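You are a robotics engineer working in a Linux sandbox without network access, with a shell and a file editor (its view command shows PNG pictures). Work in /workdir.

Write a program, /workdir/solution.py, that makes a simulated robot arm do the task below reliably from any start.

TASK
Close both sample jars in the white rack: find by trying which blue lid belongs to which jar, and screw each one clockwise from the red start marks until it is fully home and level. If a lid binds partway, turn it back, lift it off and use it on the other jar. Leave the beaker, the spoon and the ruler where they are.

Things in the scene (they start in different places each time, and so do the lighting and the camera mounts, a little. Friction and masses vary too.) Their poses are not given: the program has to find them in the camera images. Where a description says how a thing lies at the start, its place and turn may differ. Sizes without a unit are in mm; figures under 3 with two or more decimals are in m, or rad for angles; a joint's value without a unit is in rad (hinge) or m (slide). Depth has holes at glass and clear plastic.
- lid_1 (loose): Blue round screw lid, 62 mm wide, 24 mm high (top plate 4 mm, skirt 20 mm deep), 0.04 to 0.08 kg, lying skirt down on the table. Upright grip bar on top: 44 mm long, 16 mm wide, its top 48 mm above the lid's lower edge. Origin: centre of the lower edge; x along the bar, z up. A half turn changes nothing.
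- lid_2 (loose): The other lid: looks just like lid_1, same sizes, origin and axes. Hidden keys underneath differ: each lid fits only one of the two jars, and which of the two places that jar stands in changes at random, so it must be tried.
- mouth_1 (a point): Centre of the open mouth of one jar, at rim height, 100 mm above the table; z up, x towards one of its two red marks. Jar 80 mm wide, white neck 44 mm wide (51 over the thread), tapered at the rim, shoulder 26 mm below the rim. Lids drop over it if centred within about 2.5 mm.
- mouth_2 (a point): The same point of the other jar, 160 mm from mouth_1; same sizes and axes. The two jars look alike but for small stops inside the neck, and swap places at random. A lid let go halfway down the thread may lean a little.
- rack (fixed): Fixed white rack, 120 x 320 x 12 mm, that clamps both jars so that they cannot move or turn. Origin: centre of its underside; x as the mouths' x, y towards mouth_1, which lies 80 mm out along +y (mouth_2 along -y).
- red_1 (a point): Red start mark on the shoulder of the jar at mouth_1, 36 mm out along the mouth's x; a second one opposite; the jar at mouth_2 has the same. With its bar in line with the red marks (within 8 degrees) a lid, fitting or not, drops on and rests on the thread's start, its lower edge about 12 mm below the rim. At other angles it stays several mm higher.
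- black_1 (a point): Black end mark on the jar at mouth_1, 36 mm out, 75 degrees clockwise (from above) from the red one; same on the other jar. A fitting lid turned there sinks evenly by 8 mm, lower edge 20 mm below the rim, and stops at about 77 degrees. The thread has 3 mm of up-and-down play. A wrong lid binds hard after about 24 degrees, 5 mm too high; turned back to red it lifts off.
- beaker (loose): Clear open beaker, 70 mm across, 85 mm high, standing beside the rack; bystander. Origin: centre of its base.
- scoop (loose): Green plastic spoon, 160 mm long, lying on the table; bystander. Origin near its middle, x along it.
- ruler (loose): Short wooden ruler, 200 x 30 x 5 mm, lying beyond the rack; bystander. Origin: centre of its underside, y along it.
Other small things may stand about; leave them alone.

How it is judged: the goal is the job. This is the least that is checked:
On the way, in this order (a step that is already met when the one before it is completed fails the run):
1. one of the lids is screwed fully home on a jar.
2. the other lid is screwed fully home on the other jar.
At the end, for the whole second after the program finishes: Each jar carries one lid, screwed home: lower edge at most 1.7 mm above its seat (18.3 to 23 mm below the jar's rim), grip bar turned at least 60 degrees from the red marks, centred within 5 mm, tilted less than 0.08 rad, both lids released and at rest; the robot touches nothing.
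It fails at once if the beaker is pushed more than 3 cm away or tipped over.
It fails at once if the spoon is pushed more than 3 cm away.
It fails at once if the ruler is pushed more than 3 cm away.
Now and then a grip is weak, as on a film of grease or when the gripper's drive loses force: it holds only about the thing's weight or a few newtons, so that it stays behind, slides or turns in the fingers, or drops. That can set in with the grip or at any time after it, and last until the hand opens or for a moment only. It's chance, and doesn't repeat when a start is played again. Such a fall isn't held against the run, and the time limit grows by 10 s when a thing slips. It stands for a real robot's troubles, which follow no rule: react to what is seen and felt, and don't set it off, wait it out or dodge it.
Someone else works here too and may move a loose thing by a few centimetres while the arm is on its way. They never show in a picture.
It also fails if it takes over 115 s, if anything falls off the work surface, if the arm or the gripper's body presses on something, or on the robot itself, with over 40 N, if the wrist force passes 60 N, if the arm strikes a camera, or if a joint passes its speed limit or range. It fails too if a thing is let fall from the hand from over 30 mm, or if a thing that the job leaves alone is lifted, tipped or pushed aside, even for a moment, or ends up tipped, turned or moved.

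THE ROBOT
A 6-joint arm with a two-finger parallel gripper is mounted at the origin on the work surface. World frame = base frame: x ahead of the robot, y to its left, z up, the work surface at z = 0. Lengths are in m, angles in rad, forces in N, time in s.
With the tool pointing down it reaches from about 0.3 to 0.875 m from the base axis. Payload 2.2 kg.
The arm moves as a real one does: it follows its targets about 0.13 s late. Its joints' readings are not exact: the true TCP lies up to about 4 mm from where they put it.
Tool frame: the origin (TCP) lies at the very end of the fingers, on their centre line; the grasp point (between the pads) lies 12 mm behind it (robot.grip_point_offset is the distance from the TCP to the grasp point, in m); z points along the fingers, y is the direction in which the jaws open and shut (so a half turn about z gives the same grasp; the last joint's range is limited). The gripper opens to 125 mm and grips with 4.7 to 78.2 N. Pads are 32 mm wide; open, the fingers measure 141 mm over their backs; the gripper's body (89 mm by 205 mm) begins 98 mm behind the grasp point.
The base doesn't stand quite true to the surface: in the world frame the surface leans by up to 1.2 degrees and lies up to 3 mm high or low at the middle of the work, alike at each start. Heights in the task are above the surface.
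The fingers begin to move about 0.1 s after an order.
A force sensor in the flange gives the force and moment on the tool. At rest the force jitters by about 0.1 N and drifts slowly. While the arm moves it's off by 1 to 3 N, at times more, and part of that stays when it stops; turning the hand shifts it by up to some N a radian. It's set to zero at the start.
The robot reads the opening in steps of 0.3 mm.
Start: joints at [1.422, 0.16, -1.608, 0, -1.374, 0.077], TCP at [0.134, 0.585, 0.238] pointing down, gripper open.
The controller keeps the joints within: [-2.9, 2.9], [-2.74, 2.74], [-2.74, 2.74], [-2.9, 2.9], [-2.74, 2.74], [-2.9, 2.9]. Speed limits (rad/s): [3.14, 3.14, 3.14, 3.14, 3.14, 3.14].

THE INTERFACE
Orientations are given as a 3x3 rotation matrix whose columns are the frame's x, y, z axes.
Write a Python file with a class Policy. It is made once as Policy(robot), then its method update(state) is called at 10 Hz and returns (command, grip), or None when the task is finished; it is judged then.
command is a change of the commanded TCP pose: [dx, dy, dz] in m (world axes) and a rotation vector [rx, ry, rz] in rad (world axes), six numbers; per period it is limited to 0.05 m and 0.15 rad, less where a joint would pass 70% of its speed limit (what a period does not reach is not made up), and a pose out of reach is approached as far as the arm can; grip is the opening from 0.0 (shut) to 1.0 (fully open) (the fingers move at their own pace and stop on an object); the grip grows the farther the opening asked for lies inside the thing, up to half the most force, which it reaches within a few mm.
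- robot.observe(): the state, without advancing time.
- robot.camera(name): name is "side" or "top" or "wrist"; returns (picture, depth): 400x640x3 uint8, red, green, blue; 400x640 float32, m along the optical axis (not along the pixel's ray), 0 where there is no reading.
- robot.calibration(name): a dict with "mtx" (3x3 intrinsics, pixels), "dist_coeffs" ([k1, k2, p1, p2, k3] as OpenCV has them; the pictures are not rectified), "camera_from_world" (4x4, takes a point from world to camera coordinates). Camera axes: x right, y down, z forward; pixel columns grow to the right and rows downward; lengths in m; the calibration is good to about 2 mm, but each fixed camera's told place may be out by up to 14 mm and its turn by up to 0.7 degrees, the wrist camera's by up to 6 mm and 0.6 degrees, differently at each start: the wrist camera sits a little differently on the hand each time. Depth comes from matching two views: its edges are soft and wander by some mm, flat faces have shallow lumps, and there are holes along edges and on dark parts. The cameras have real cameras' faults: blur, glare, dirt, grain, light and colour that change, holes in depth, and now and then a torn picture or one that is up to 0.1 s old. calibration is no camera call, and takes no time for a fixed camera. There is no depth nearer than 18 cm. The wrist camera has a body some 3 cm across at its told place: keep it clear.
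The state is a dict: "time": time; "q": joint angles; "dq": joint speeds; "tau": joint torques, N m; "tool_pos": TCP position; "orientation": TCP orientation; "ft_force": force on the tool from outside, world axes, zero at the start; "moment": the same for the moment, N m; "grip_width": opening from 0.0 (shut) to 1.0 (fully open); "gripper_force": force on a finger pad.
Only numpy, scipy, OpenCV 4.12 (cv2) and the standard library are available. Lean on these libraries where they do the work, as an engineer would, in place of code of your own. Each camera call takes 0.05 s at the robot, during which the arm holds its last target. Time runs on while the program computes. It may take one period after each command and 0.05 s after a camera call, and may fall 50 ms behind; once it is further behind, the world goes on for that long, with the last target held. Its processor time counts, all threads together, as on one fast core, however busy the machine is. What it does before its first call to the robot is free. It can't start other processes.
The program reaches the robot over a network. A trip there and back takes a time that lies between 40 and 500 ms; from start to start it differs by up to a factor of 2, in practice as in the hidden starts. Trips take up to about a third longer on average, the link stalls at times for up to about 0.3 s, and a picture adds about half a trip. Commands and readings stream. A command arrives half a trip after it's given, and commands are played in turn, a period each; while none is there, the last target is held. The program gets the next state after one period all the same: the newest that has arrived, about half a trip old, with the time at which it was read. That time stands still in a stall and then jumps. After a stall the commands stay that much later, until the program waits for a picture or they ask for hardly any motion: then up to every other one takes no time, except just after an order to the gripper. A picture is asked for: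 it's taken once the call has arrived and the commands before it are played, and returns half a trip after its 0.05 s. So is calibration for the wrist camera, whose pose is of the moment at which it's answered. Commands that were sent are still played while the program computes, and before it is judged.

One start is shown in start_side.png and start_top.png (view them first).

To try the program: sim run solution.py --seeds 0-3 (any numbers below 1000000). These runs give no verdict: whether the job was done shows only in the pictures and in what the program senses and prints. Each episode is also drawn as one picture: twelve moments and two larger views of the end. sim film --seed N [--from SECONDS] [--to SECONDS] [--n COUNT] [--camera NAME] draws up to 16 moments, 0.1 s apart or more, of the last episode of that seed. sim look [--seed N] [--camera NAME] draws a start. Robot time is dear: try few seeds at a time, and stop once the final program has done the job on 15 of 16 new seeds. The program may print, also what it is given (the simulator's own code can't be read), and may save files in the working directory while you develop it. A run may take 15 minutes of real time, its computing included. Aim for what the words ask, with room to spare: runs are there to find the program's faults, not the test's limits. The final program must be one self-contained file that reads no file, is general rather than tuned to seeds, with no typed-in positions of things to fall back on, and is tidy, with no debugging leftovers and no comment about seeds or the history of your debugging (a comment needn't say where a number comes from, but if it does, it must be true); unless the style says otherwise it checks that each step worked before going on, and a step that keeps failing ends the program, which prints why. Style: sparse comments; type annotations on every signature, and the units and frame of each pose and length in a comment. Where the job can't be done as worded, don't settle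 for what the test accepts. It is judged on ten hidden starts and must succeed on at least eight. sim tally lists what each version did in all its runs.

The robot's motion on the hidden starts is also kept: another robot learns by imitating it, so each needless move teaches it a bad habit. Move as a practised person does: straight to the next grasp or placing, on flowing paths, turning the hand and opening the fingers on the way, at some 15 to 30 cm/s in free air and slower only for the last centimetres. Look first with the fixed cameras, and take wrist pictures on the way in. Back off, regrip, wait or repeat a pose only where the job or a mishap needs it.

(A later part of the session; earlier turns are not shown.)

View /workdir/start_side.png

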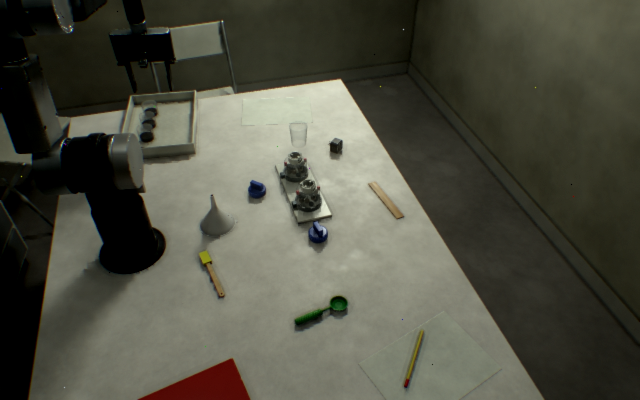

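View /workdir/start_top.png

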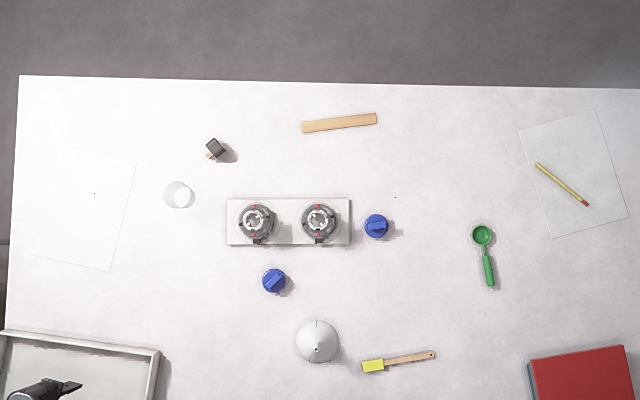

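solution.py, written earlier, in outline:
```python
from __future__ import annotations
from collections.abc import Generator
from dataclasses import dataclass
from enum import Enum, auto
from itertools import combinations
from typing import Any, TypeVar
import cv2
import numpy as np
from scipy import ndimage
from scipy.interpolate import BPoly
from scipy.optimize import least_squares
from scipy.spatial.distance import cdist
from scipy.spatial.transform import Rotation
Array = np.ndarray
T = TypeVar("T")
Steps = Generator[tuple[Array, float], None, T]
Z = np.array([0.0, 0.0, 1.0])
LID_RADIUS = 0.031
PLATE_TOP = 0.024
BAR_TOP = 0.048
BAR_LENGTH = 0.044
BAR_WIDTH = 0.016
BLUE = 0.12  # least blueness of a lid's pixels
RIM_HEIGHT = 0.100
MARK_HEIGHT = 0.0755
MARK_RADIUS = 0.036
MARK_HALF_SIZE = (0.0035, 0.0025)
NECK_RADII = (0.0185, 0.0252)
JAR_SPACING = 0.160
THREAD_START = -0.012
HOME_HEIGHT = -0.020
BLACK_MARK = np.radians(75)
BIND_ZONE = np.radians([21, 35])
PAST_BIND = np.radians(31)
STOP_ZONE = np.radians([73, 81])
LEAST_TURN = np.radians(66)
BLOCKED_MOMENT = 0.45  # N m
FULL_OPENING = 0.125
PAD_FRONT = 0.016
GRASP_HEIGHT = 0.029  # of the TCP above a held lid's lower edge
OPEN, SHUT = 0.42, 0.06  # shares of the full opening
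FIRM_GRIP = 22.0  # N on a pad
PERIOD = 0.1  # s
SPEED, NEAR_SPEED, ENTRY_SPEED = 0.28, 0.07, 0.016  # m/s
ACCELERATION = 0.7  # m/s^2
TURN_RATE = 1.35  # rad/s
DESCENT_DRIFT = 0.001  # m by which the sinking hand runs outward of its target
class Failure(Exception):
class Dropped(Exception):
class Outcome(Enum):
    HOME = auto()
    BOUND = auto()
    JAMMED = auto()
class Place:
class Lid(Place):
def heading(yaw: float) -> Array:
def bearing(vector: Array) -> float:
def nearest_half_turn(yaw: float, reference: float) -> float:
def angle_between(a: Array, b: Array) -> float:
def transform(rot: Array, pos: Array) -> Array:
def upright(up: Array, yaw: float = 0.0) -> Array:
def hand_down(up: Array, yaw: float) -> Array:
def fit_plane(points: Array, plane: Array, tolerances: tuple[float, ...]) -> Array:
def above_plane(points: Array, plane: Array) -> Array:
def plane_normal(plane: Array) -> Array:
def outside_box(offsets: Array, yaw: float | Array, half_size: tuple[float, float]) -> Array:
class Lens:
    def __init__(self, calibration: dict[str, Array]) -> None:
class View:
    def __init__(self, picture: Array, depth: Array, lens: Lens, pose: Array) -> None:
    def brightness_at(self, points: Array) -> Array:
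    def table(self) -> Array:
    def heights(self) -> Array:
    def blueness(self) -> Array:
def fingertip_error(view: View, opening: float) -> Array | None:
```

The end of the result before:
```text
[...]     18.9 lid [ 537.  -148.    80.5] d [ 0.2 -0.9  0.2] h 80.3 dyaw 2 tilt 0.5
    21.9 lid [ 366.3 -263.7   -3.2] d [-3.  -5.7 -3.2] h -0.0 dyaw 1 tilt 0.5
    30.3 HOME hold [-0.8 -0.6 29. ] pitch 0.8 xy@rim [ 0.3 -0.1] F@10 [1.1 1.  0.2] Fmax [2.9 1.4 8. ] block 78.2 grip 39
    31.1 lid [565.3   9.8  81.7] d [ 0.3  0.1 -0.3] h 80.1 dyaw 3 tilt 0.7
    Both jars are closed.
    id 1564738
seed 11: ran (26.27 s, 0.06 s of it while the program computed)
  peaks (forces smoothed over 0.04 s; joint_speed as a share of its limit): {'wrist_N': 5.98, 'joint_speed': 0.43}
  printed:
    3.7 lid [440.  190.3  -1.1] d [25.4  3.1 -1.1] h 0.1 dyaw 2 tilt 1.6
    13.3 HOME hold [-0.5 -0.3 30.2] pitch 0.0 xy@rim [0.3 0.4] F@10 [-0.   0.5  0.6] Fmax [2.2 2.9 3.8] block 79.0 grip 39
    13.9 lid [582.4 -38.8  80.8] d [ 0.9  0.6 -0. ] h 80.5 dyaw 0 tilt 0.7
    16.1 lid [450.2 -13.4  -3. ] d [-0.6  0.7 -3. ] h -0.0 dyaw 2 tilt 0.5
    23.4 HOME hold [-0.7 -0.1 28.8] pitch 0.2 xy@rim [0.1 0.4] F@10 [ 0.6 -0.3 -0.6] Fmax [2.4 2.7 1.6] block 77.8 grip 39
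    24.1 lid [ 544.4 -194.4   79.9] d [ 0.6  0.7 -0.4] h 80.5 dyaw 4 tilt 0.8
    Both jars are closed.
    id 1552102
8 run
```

```bash
cd /workdir; cat > inj.py <<'E'

_Q=Policy
class Policy(_Q):
    n=0;fired=False;left=0
    def update(s,st):
        r=_Q.update(s,st)
        if r is None: return r
        a=s.arm;mode=MODES[CUR['id']] if CUR['id'] in MODES else None
        if not s.fired and a.grip==SHUT and a.grips_firmly():
            t=CUR.get('t');j=s.nearest(s.jars);d=np.linalg.norm((a.pos-j.pos)[:2])
            if t and t.turn>.3: s.n=1
            go={'lift':a.pos[2]>.031,'carry':a.pos[2]>.135,'entry':t is not None and d<.012,'edge':t is not None and d<.04,
                'liftoff':s.n and t.turn<.01,'between':s.n and d>.05,'turn':t is not None and t.turn>.9}[mode]
            if go: s.fired=True;s.left={'lift':7,'liftoff':7,'turn':0}.get(mode,3);print('INJECT',mode,st['time'])
        if s.left: s.left-=1;return r[0],.16
        return r
MODES={1522347:'liftoff',1535329:'lift',1549287:'between',1561492:'carry',1529855:'entry',1528874:'edge',1539122:'carry'}
E
cat solution.py dbg.py inj.py > dev.py; sim run dev.py --seeds 0-6 | cut -c1-170
```

```text
seed 0: ran (36.65 s, 0.15 s of it while the program computed)
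  peaks (forces smoothed over 0.04 s; joint_speed as a share of its limit): {'wrist_N': 11.08, 'joint_speed': 0.38}
  printed:
    3.6 lid [405.2 199.3  -0.7] d [-7.8 -1.  -0.7] h -0.0 dyaw 2 tilt 0.6
    10.2 BOUND hold [-2.2 -0.6 29.8] pitch 0.2 xy@rim [0.4 0. ] F@10 [ 0.7 -0.4 -0. ] Fmax [1.6 6.  4.5] block 28.4 grip 39
    The lid binds; it belongs to the other jar.
    INJECT liftoff 10.9083
    The lid is not in the fingers; picking it up again.
    13.2 lid NONE 1522347
    14.5 lid [542.9 115.3  89.2] d [ 1.9  9.1 -1. ] h 87.1 dyaw -5 tilt 2.4
    22.0 HOME hold [-1.4  0.2 30.4] pitch -0.9 xy@rim [0.2 0.4] F@10 [-0.5  0.2  1. ] Fmax [ 8.   7.7 12.9] block 77.8 grip 39
    22.8 lid [504.9 -44.1  81.2] d [ 1.5 -1.6  1. ] h 80.1 dyaw 1 tilt 0.7
    24.9 lid [ 477.9 -216.3   -1. ] d [ 3.9 -6.5 -1. ] h -0.2 dyaw 2 tilt 0.9
    33.7 HOME hold [-1.1 -0.8 29.1] pitch 0.1 xy@rim [ 0.2 -0.2] F@10 [ 1.   0.4 -0.9] Fmax [4.7 6.4 1.5] block 77.8 grip 39
    34.3 lid [542.7 112.2  81.7] d [ 1.9  0.  -0.2] h 80.1 dyaw 8 tilt 0.7
    Both jars are closed.
    id 1522347
seed 1: ran (4.52 s, 0.06 s of it while the program computed)
  peaks (forces smoothed over 0.04 s; joint_speed as a share of its limit): {'wrist_N': 0.14, 'joint_speed': 0.0}
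  printed:
    fingers NONE
    fingers NONE
    fingers NONE
    fingers NONE
    fingers NONE
    fingers NONE
    fingers NONE
    fingers NONE
    Stopped: the wrist camera does not show the fingertips.
    id 1535329
seed 2: ran (37.99 s, 0.26 s of it while the program computed)
  peaks (forces smoothed over 0.04 s; joint_speed as a share of its limit): {'wrist_N': 9.0, 'joint_speed': 0.57}; upsets: ['lid_1 was moved 19 mm at 3.0 s']
  printed:
    4.0 lid [459.2 219.6   0.5] d [  6.5 -12.9   0.5] h -0.0 dyaw -1 tilt 0.2
    10.9 BOUND hold [-0.2 -0.3 29.3] pitch 0.2 xy@rim [0.4 0. ] F@10 [ 0.  -1.   0.4] Fmax [1.3 1.6 2.3] block 28.1 grip 10
    The lid binds; it belongs to the other jar.
    The grip feels weak; gripping again.
    19.0 HOME hold [ 0.5 -0.2 29.2] pitch 0.7 xy@rim [0.4 0.4] F@10 [-0.4 -0.7  0. ] Fmax [3.1 2.5 8.6] block 76.9 grip 39
    19.8 lid [ 551.7 -113.3   81.4] d [-0.1 -0.1 -0.4] h 80.1 dyaw 8 tilt 0.5
    22.8 lid [ 361.7 -272.9   -3.1] d [ 1.9 -3.1 -3.1] h -0.1 dyaw 1 tilt 0.4
    INJECT between 24.2083
    The lid is not in the fingers; picking it up again.
    26.6 lid [ 361.8 -272.4   -2.3] d [-1.  -3.8 -4.1] h -0.1 dyaw 1 tilt 0.6
    35.1 HOME hold [-1.9 -0.3 29.6] pitch 0.5 xy@rim [0.4 0. ] F@10 [-0.   0.5  0.7] Fmax [6.1 2.7 7.8] block 76.8 grip 39
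    35.8 lid [584.7  43.3  82.5] d [-0.9  0.8 -0. ] h 80.1 dyaw 2 tilt 0.8
    Both jars are closed.
    id 1549287
seed 3: ran (33.51 s, 0.24 s of it while the program computed)
  peaks (forces smoothed over 0.04 s; joint_speed as a share of its limit): {'wrist_N': 8.27, 'joint_speed': 0.44}; upsets: ['lid_1 was moved 25 mm at 3.1 s']
  printed:
    3.5 lid [370.6 230.5  -3.9] d [ 3.8 12.  -3.9] h 0.1 dyaw -2 tilt 0.5
    The lid is not in the fingers; picking it up again.
    6.8 lid [370.9 230.   -3.4] d [ 0.1 -0.  -3.4] h 0.0 dyaw 1 tilt 0.2
    INJECT carry 8.9
    The lid is not in the fingers; picking it up again.
    11.0 lid NONE 1561492
    12.2 lid [472.5 138.4  -2.2] d [-23.7 -18.    3.5] h 0.2 dyaw 14 tilt 0.2
    20.6 HOME hold [-1.6 -0.6 29.6] pitch 0.5 xy@rim [ 0.3 -0.2] F@10 [-0.4  1.   0.6] Fmax [4.4 1.1 8. ] block 77.3 grip 39
    21.2 lid [659.3 118.7  81.6] d [-0.6 -0.3 -0.1] h 81.0 dyaw 2 tilt 0.6
    23.5 lid [488.9 -17.3  -2.2] d [-12.6  22.5  -2.2] h 0.2 dyaw 2 tilt 0.5
    30.6 HOME hold [-1.  -0.8 29.4] pitch 0.3 xy@rim [ 0.1 -0.2] F@10 [0.9 0.4 0.1] Fmax [3.7 1.4 6.9] block 78.7 grip 39
    31.2 lid [666.6 -42.1  81.1] d [ 0.6  0.  -0.1] h 80.9 dyaw -6 tilt 0.5
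    Both jars are closed.
    id 1561492
seed 4: ran (29.92 s, 0.21 s of it while the program computed)
  peaks (forces smoothed over 0.04 s; joint_speed as a share of its limit): {'wrist_N': 16.83, 'joint_speed': 0.48}
  printed:
    3.1 lid [393.4 266.5  -1.3] d [  2.3 -11.6  -1.3] h 0.1 dyaw 4 tilt 0.2
    INJECT entry 7.2167
    10.1 BOUND hold [-2.2 -0.5 29.2] pitch 0.8 xy@rim [2.3 0.3] F@10 [0.7 0.3 0. ] Fmax [ 6.8  4.4 19.8] block 27.5 grip 39
    The lid binds; it belongs to the other jar.
    16.8 HOME hold [-8.1 -1.1 34.6] pitch -0.5 xy@rim [0.3 0.5] F@10 [-0.5 -1.   0.6] Fmax [3.3 2.1 8.5] block 78.8 grip 39
    17.4 lid [ 539.9 -143.7   80.6] d [ 1.1 -1.4  0.3] h 80.3 dyaw -2 tilt 0.2
    19.5 lid [ 391.4 -203.4   -2.5] d [-0.8 -5.5 -2.5] h -0.0 dyaw 1 tilt 0.2
    27.1 HOME hold [-1.7 -0.7 29.4] pitch 0.5 xy@rim [ 0.3 -0.1] F@10 [-1.1  0.1 -0. ] Fmax [3.  2.2 5.6] block 78.6 grip 39
    27.7 lid [572.8  13.5  81.2] d [ 1.1 -0.  -0.6] h 80.1 dyaw -1 tilt 0.4
    Both jars are closed.
    id 1529855
seed 5: ran (19.77 s, 0.1 s of it while the program computed)
  peaks (forces smoothed over 0.04 s; joint_speed as a share of its limit): {'wrist_N': 2.99, 'joint_speed': 0.21}
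  printed:
    3.9 lid [350.7 310.8  -3. ] d [ 0.5  2.3 -3. ] h 0.0 dyaw 2 tilt 0.4
    INJECT edge 8.1
    The lid is not in the fingers; picking it up again.
    10.5 lid NONE 1528874
    17.3 lid NONE 1528874
    18.4 lid NONE 1528874
    Stopped: a lid is out of sight or does not lie bar up.
    id 1528874
seed 6: ran (31.22 s, 0.2 s of it while the program computed)
  peaks (forces smoothed over 0.04 s; joint_speed as a share of its limit): {'wrist_N': 6.22, 'joint_speed': 0.44}
  printed:
    3.7 lid [421.4 287.3  -1. ] d [ 6.   9.6 -1. ] h -0.0 dyaw 3 tilt 0.5
    INJECT carry 5.8833
    The lid is not in the fingers; picking it up again.
    8.4 lid [493.1 242.5   0.5] d [-36.6  50.2   0.5] h 0.0 dyaw -3 tilt 0.4
    17.5 HOME hold [-0.9 -0.5 30. ] pitch 0.2 xy@rim [0.3 0. ] F@10 [0.2 0.6 0.6] Fmax [5.6 3.5 5.8] block 77.8 grip 39
    18.2 lid [660.5  70.8  83.1] d [ 0.3 -1.   0.3] h 80.2 dyaw 1 tilt 0.6
    20.6 lid [531.8 -13.9  -0.4] d [-2.4 -1.9 -0.4] h -0.1 dyaw 2 tilt 0.1
    28.2 HOME hold [-1.3 -0.4 29.4] pitch 0.1 xy@rim [0.2 0.3] F@10 [ 0.3 -0.6  0.3] Fmax [4.8 4.7 3.3] block 77.1 grip 39
    28.9 lid [650.7 -89.4  82.4] d [ 0.3 -0.3 -0.4] h 80.2 dyaw 0 tilt 0.5
    Both jars are closed.
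    id 1539122
seed 0 drawn, picture: /workdir/pics/film_35_0.png
seed 2 drawn, picture: /workdir/pics/film_35_2.png
seed 3 drawn, picture: /workdir/pics/film_35_3.png
seed 4 drawn, picture: /workdir/pics/film_35_4.png
seed 5 drawn, picture: /workdir/pics/film_35_5.png
seed 6 drawn, picture: /workdir/pics/film_35_6.png
7 run
```

```bash
cd /workdir; ls fail; cat > vf.py <<'E'
from solution import *
import pickle,glob,sys
rows=[]
def load(f):
    im,dp,m,d,pose,tag=pickle.load(open(f,'rb'));return View(im,dp.astype(np.float32),Lens({'mtx':m,'dist_coeffs':d}),pose),im,tag
if __name__=='__main__':
  for f in sorted(glob.glob('fail/*')):
    v,im,tag=load(f);o=im[...,::-1].copy();o[~v.valid]=(o[~v.valid]*.6+[0,0,60]).astype(np.uint8);cv2.putText(o,f,(5,390),0,.6,(0,255,0));rows.append(o)
  while len(rows)%3: rows.append(rows[0]*0)
  cv2.imwrite('a.png',np.vstack([np.hstack(rows[i:i+3]) for i in range(0,len(rows),3)]))
E
python3 vf.py
```

View /workdir/a.png

View /workdir/pics/film_35_5.png

```text
1522347_13.2_lid.pkl
1528874_10.5_lid.pkl
1528874_17.3_lid.pkl
1528874_18.4_lid.pkl
1535329_0.0_fing.pkl
1561492_11.0_lid.pkl
```

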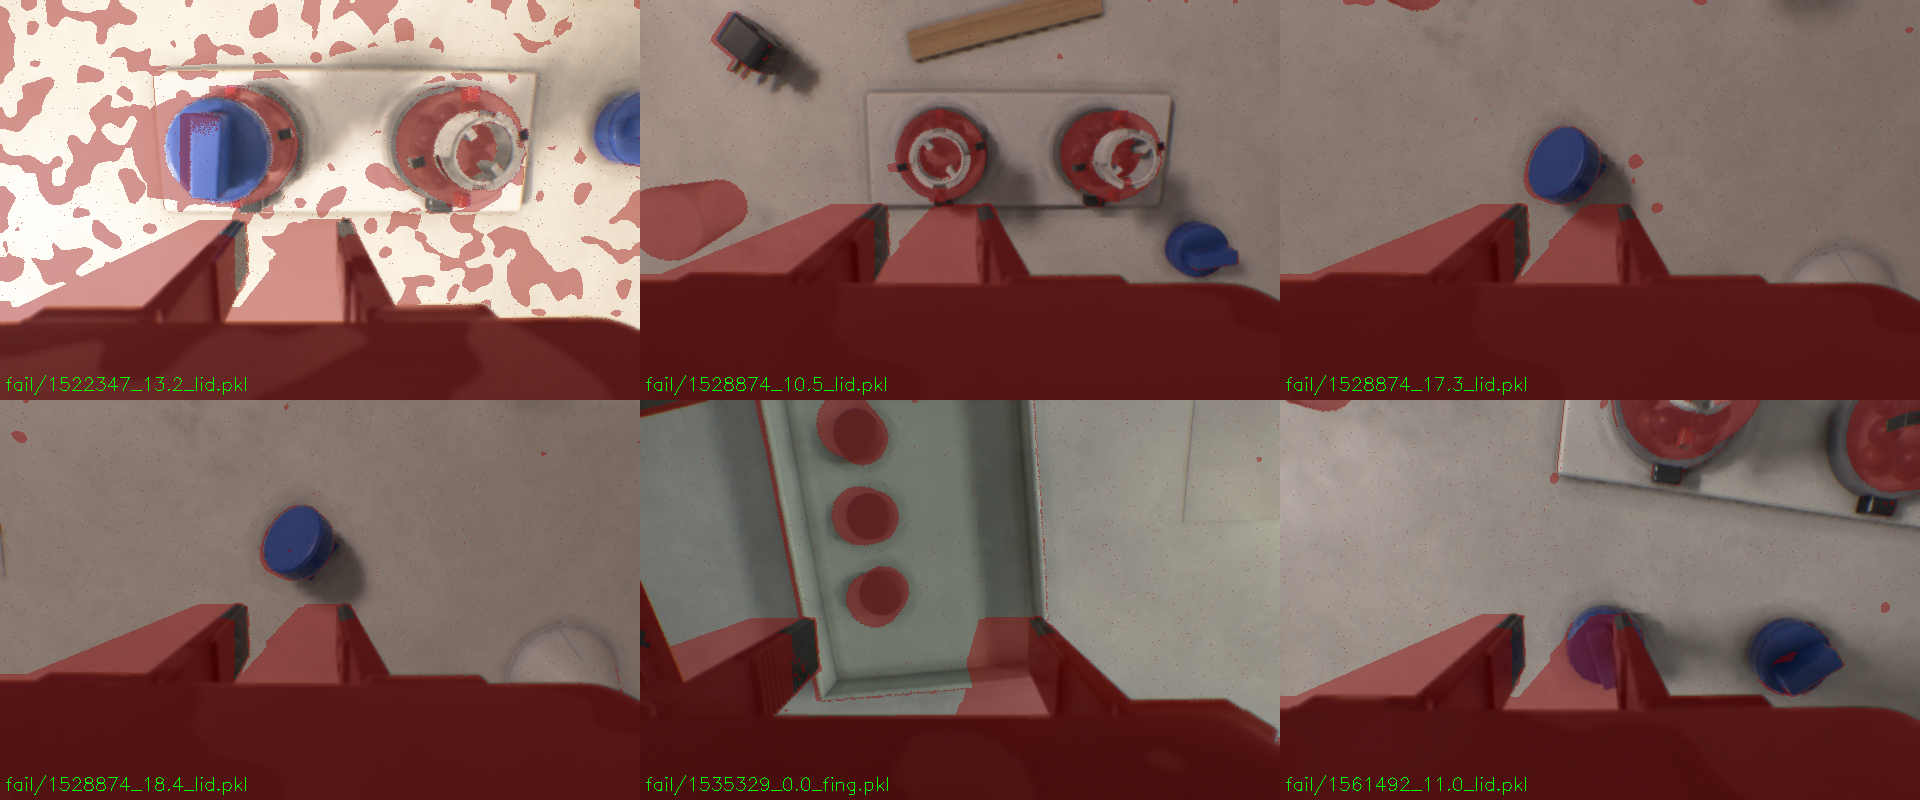

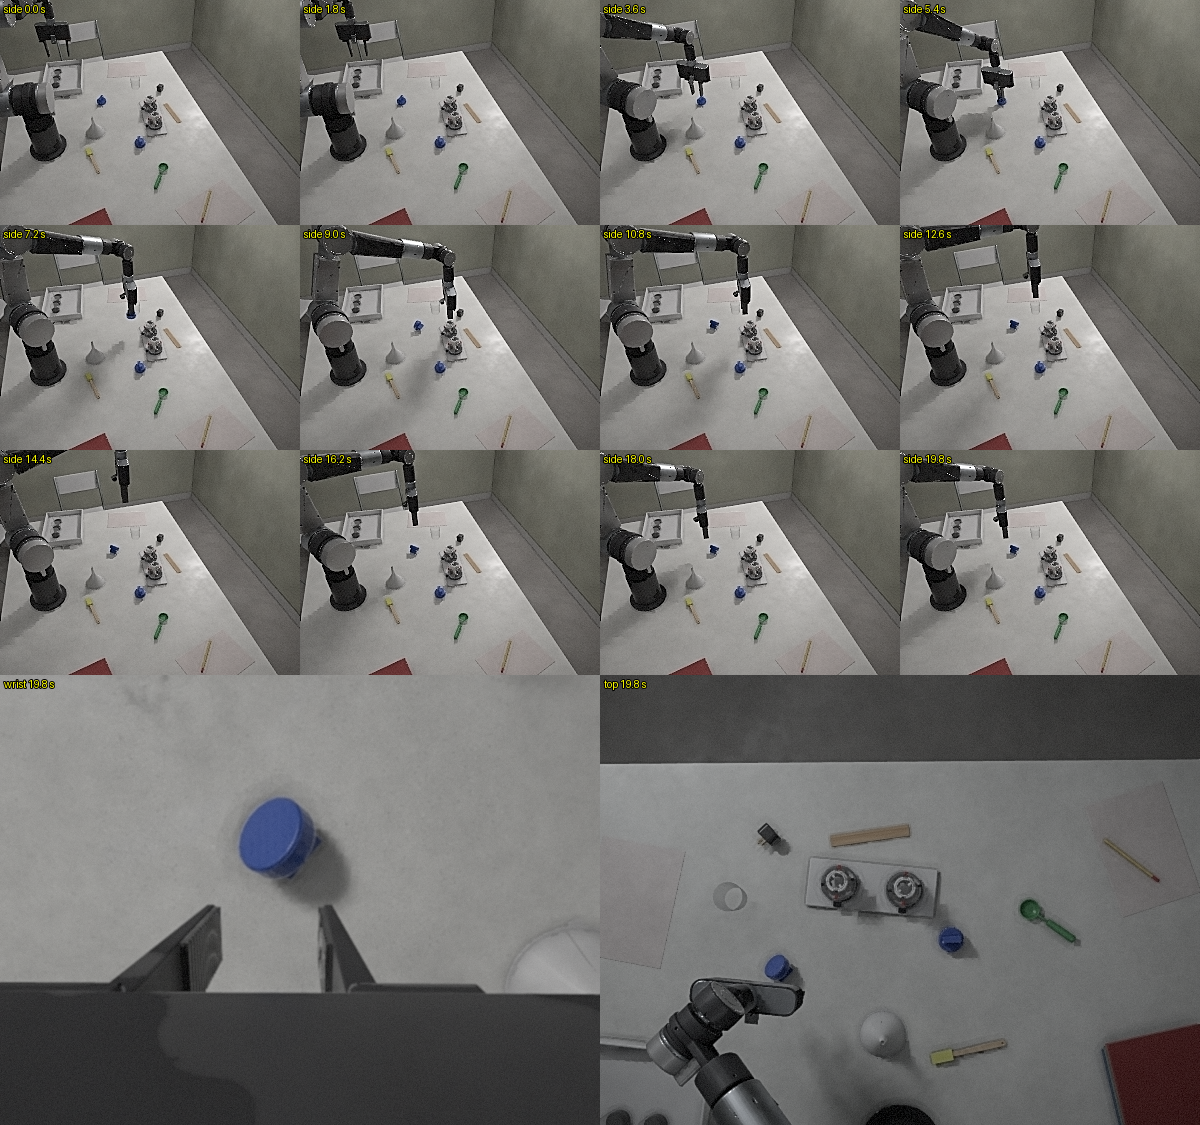

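```bash
cd /workdir; cat > t4.py <<'E'
from solution import *
import pickle,glob
from vf import load
V=[load('fail/1535329_0.0_fing.pkl')[0]]
for f in sorted(glob.glob('data/c*.pkl')):
    name,im,dp,c,st=pickle.load(open(f,'rb'))[0][0]
    V.append(View(im,dp,Lens(c),np.linalg.inv(c['camera_from_world']@transform(st['orientation'],st['tool_pos']))))
rows=[];opening=.125
for view in V:
    points = view.points[view.valid & (np.abs(view.points[..., 2] + 0.02) < 0.009)]
    left, right = (points[np.abs(points[:, 1] - side * opening / 2) < 0.015] for side in (-1, 1))
    x = np.mean([np.percentile(left[:, 0], 92), np.percentile(right[:, 0], 60)]) - PAD_FRONT
    y = np.median(left[np.abs(left[:, 0] - x) < 0.011][:, 1]) + opening / 2
    zs = np.arange(-0.02, 0.02, 0.00025);r=[];o=[]
    for side in (-1,1):
        pad = np.stack(np.broadcast_arrays(x + np.linspace(-0.008, 0.01, 20), y + side * opening / 2, zs[:, None]),-1)
        p=view.brightness_at(pad).mean(1);pic=view.picture
        view.picture=np.dstack([(view.valid&(view.points[...,2]<.05))*70.]*3).astype(np.float32);d=view.brightness_at(pad).mean(1);view.picture=pic
        I=np.full((230,640,3),255,np.uint8);cv2.line(I,(320,0),(320,230),(0,0,0))
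        for q,c in ((p/3,(0,0,255)),(d,(255,0,0))): cv2.polylines(I,[np.c_[np.arange(160)*4,225-q].astype(np.int32)],False,c)
        r.append(I);o+=[zs[np.argmax(ndimage.gaussian_filter1d(p,4,order=1))],zs[np.argmax(ndimage.gaussian_filter1d(np.log(p),4,order=1))],zs[np.argmin(ndimage.gaussian_filter1d(d,4,order=1))]]
    rows.append(np.hstack(r));print(np.round(np.array(o)*1000,1))
cv2.imwrite('a.png',np.vstack(rows))
E
python3 t4.py
```

View /workdir/a.png

```text
[ -3.7  -4.5  -6.    3.5   3.  -20. ]
[-4.2 -4.7 -5.5 -0.5 -1.5 -7. ]
[  0.8   0.   -0.2   3.    2.5 -20. ]
[  2.5   1.8   1.    6.    5.  -20. ]
[-3.5 -4.2 -4.5  2.8  2.3  5.5]
[-0.5 -1.2 -2.2  3.   2.5 -1. ]
[ -3.5  -4.2  -4.5  -3.5  -4.2 -20. ]
```

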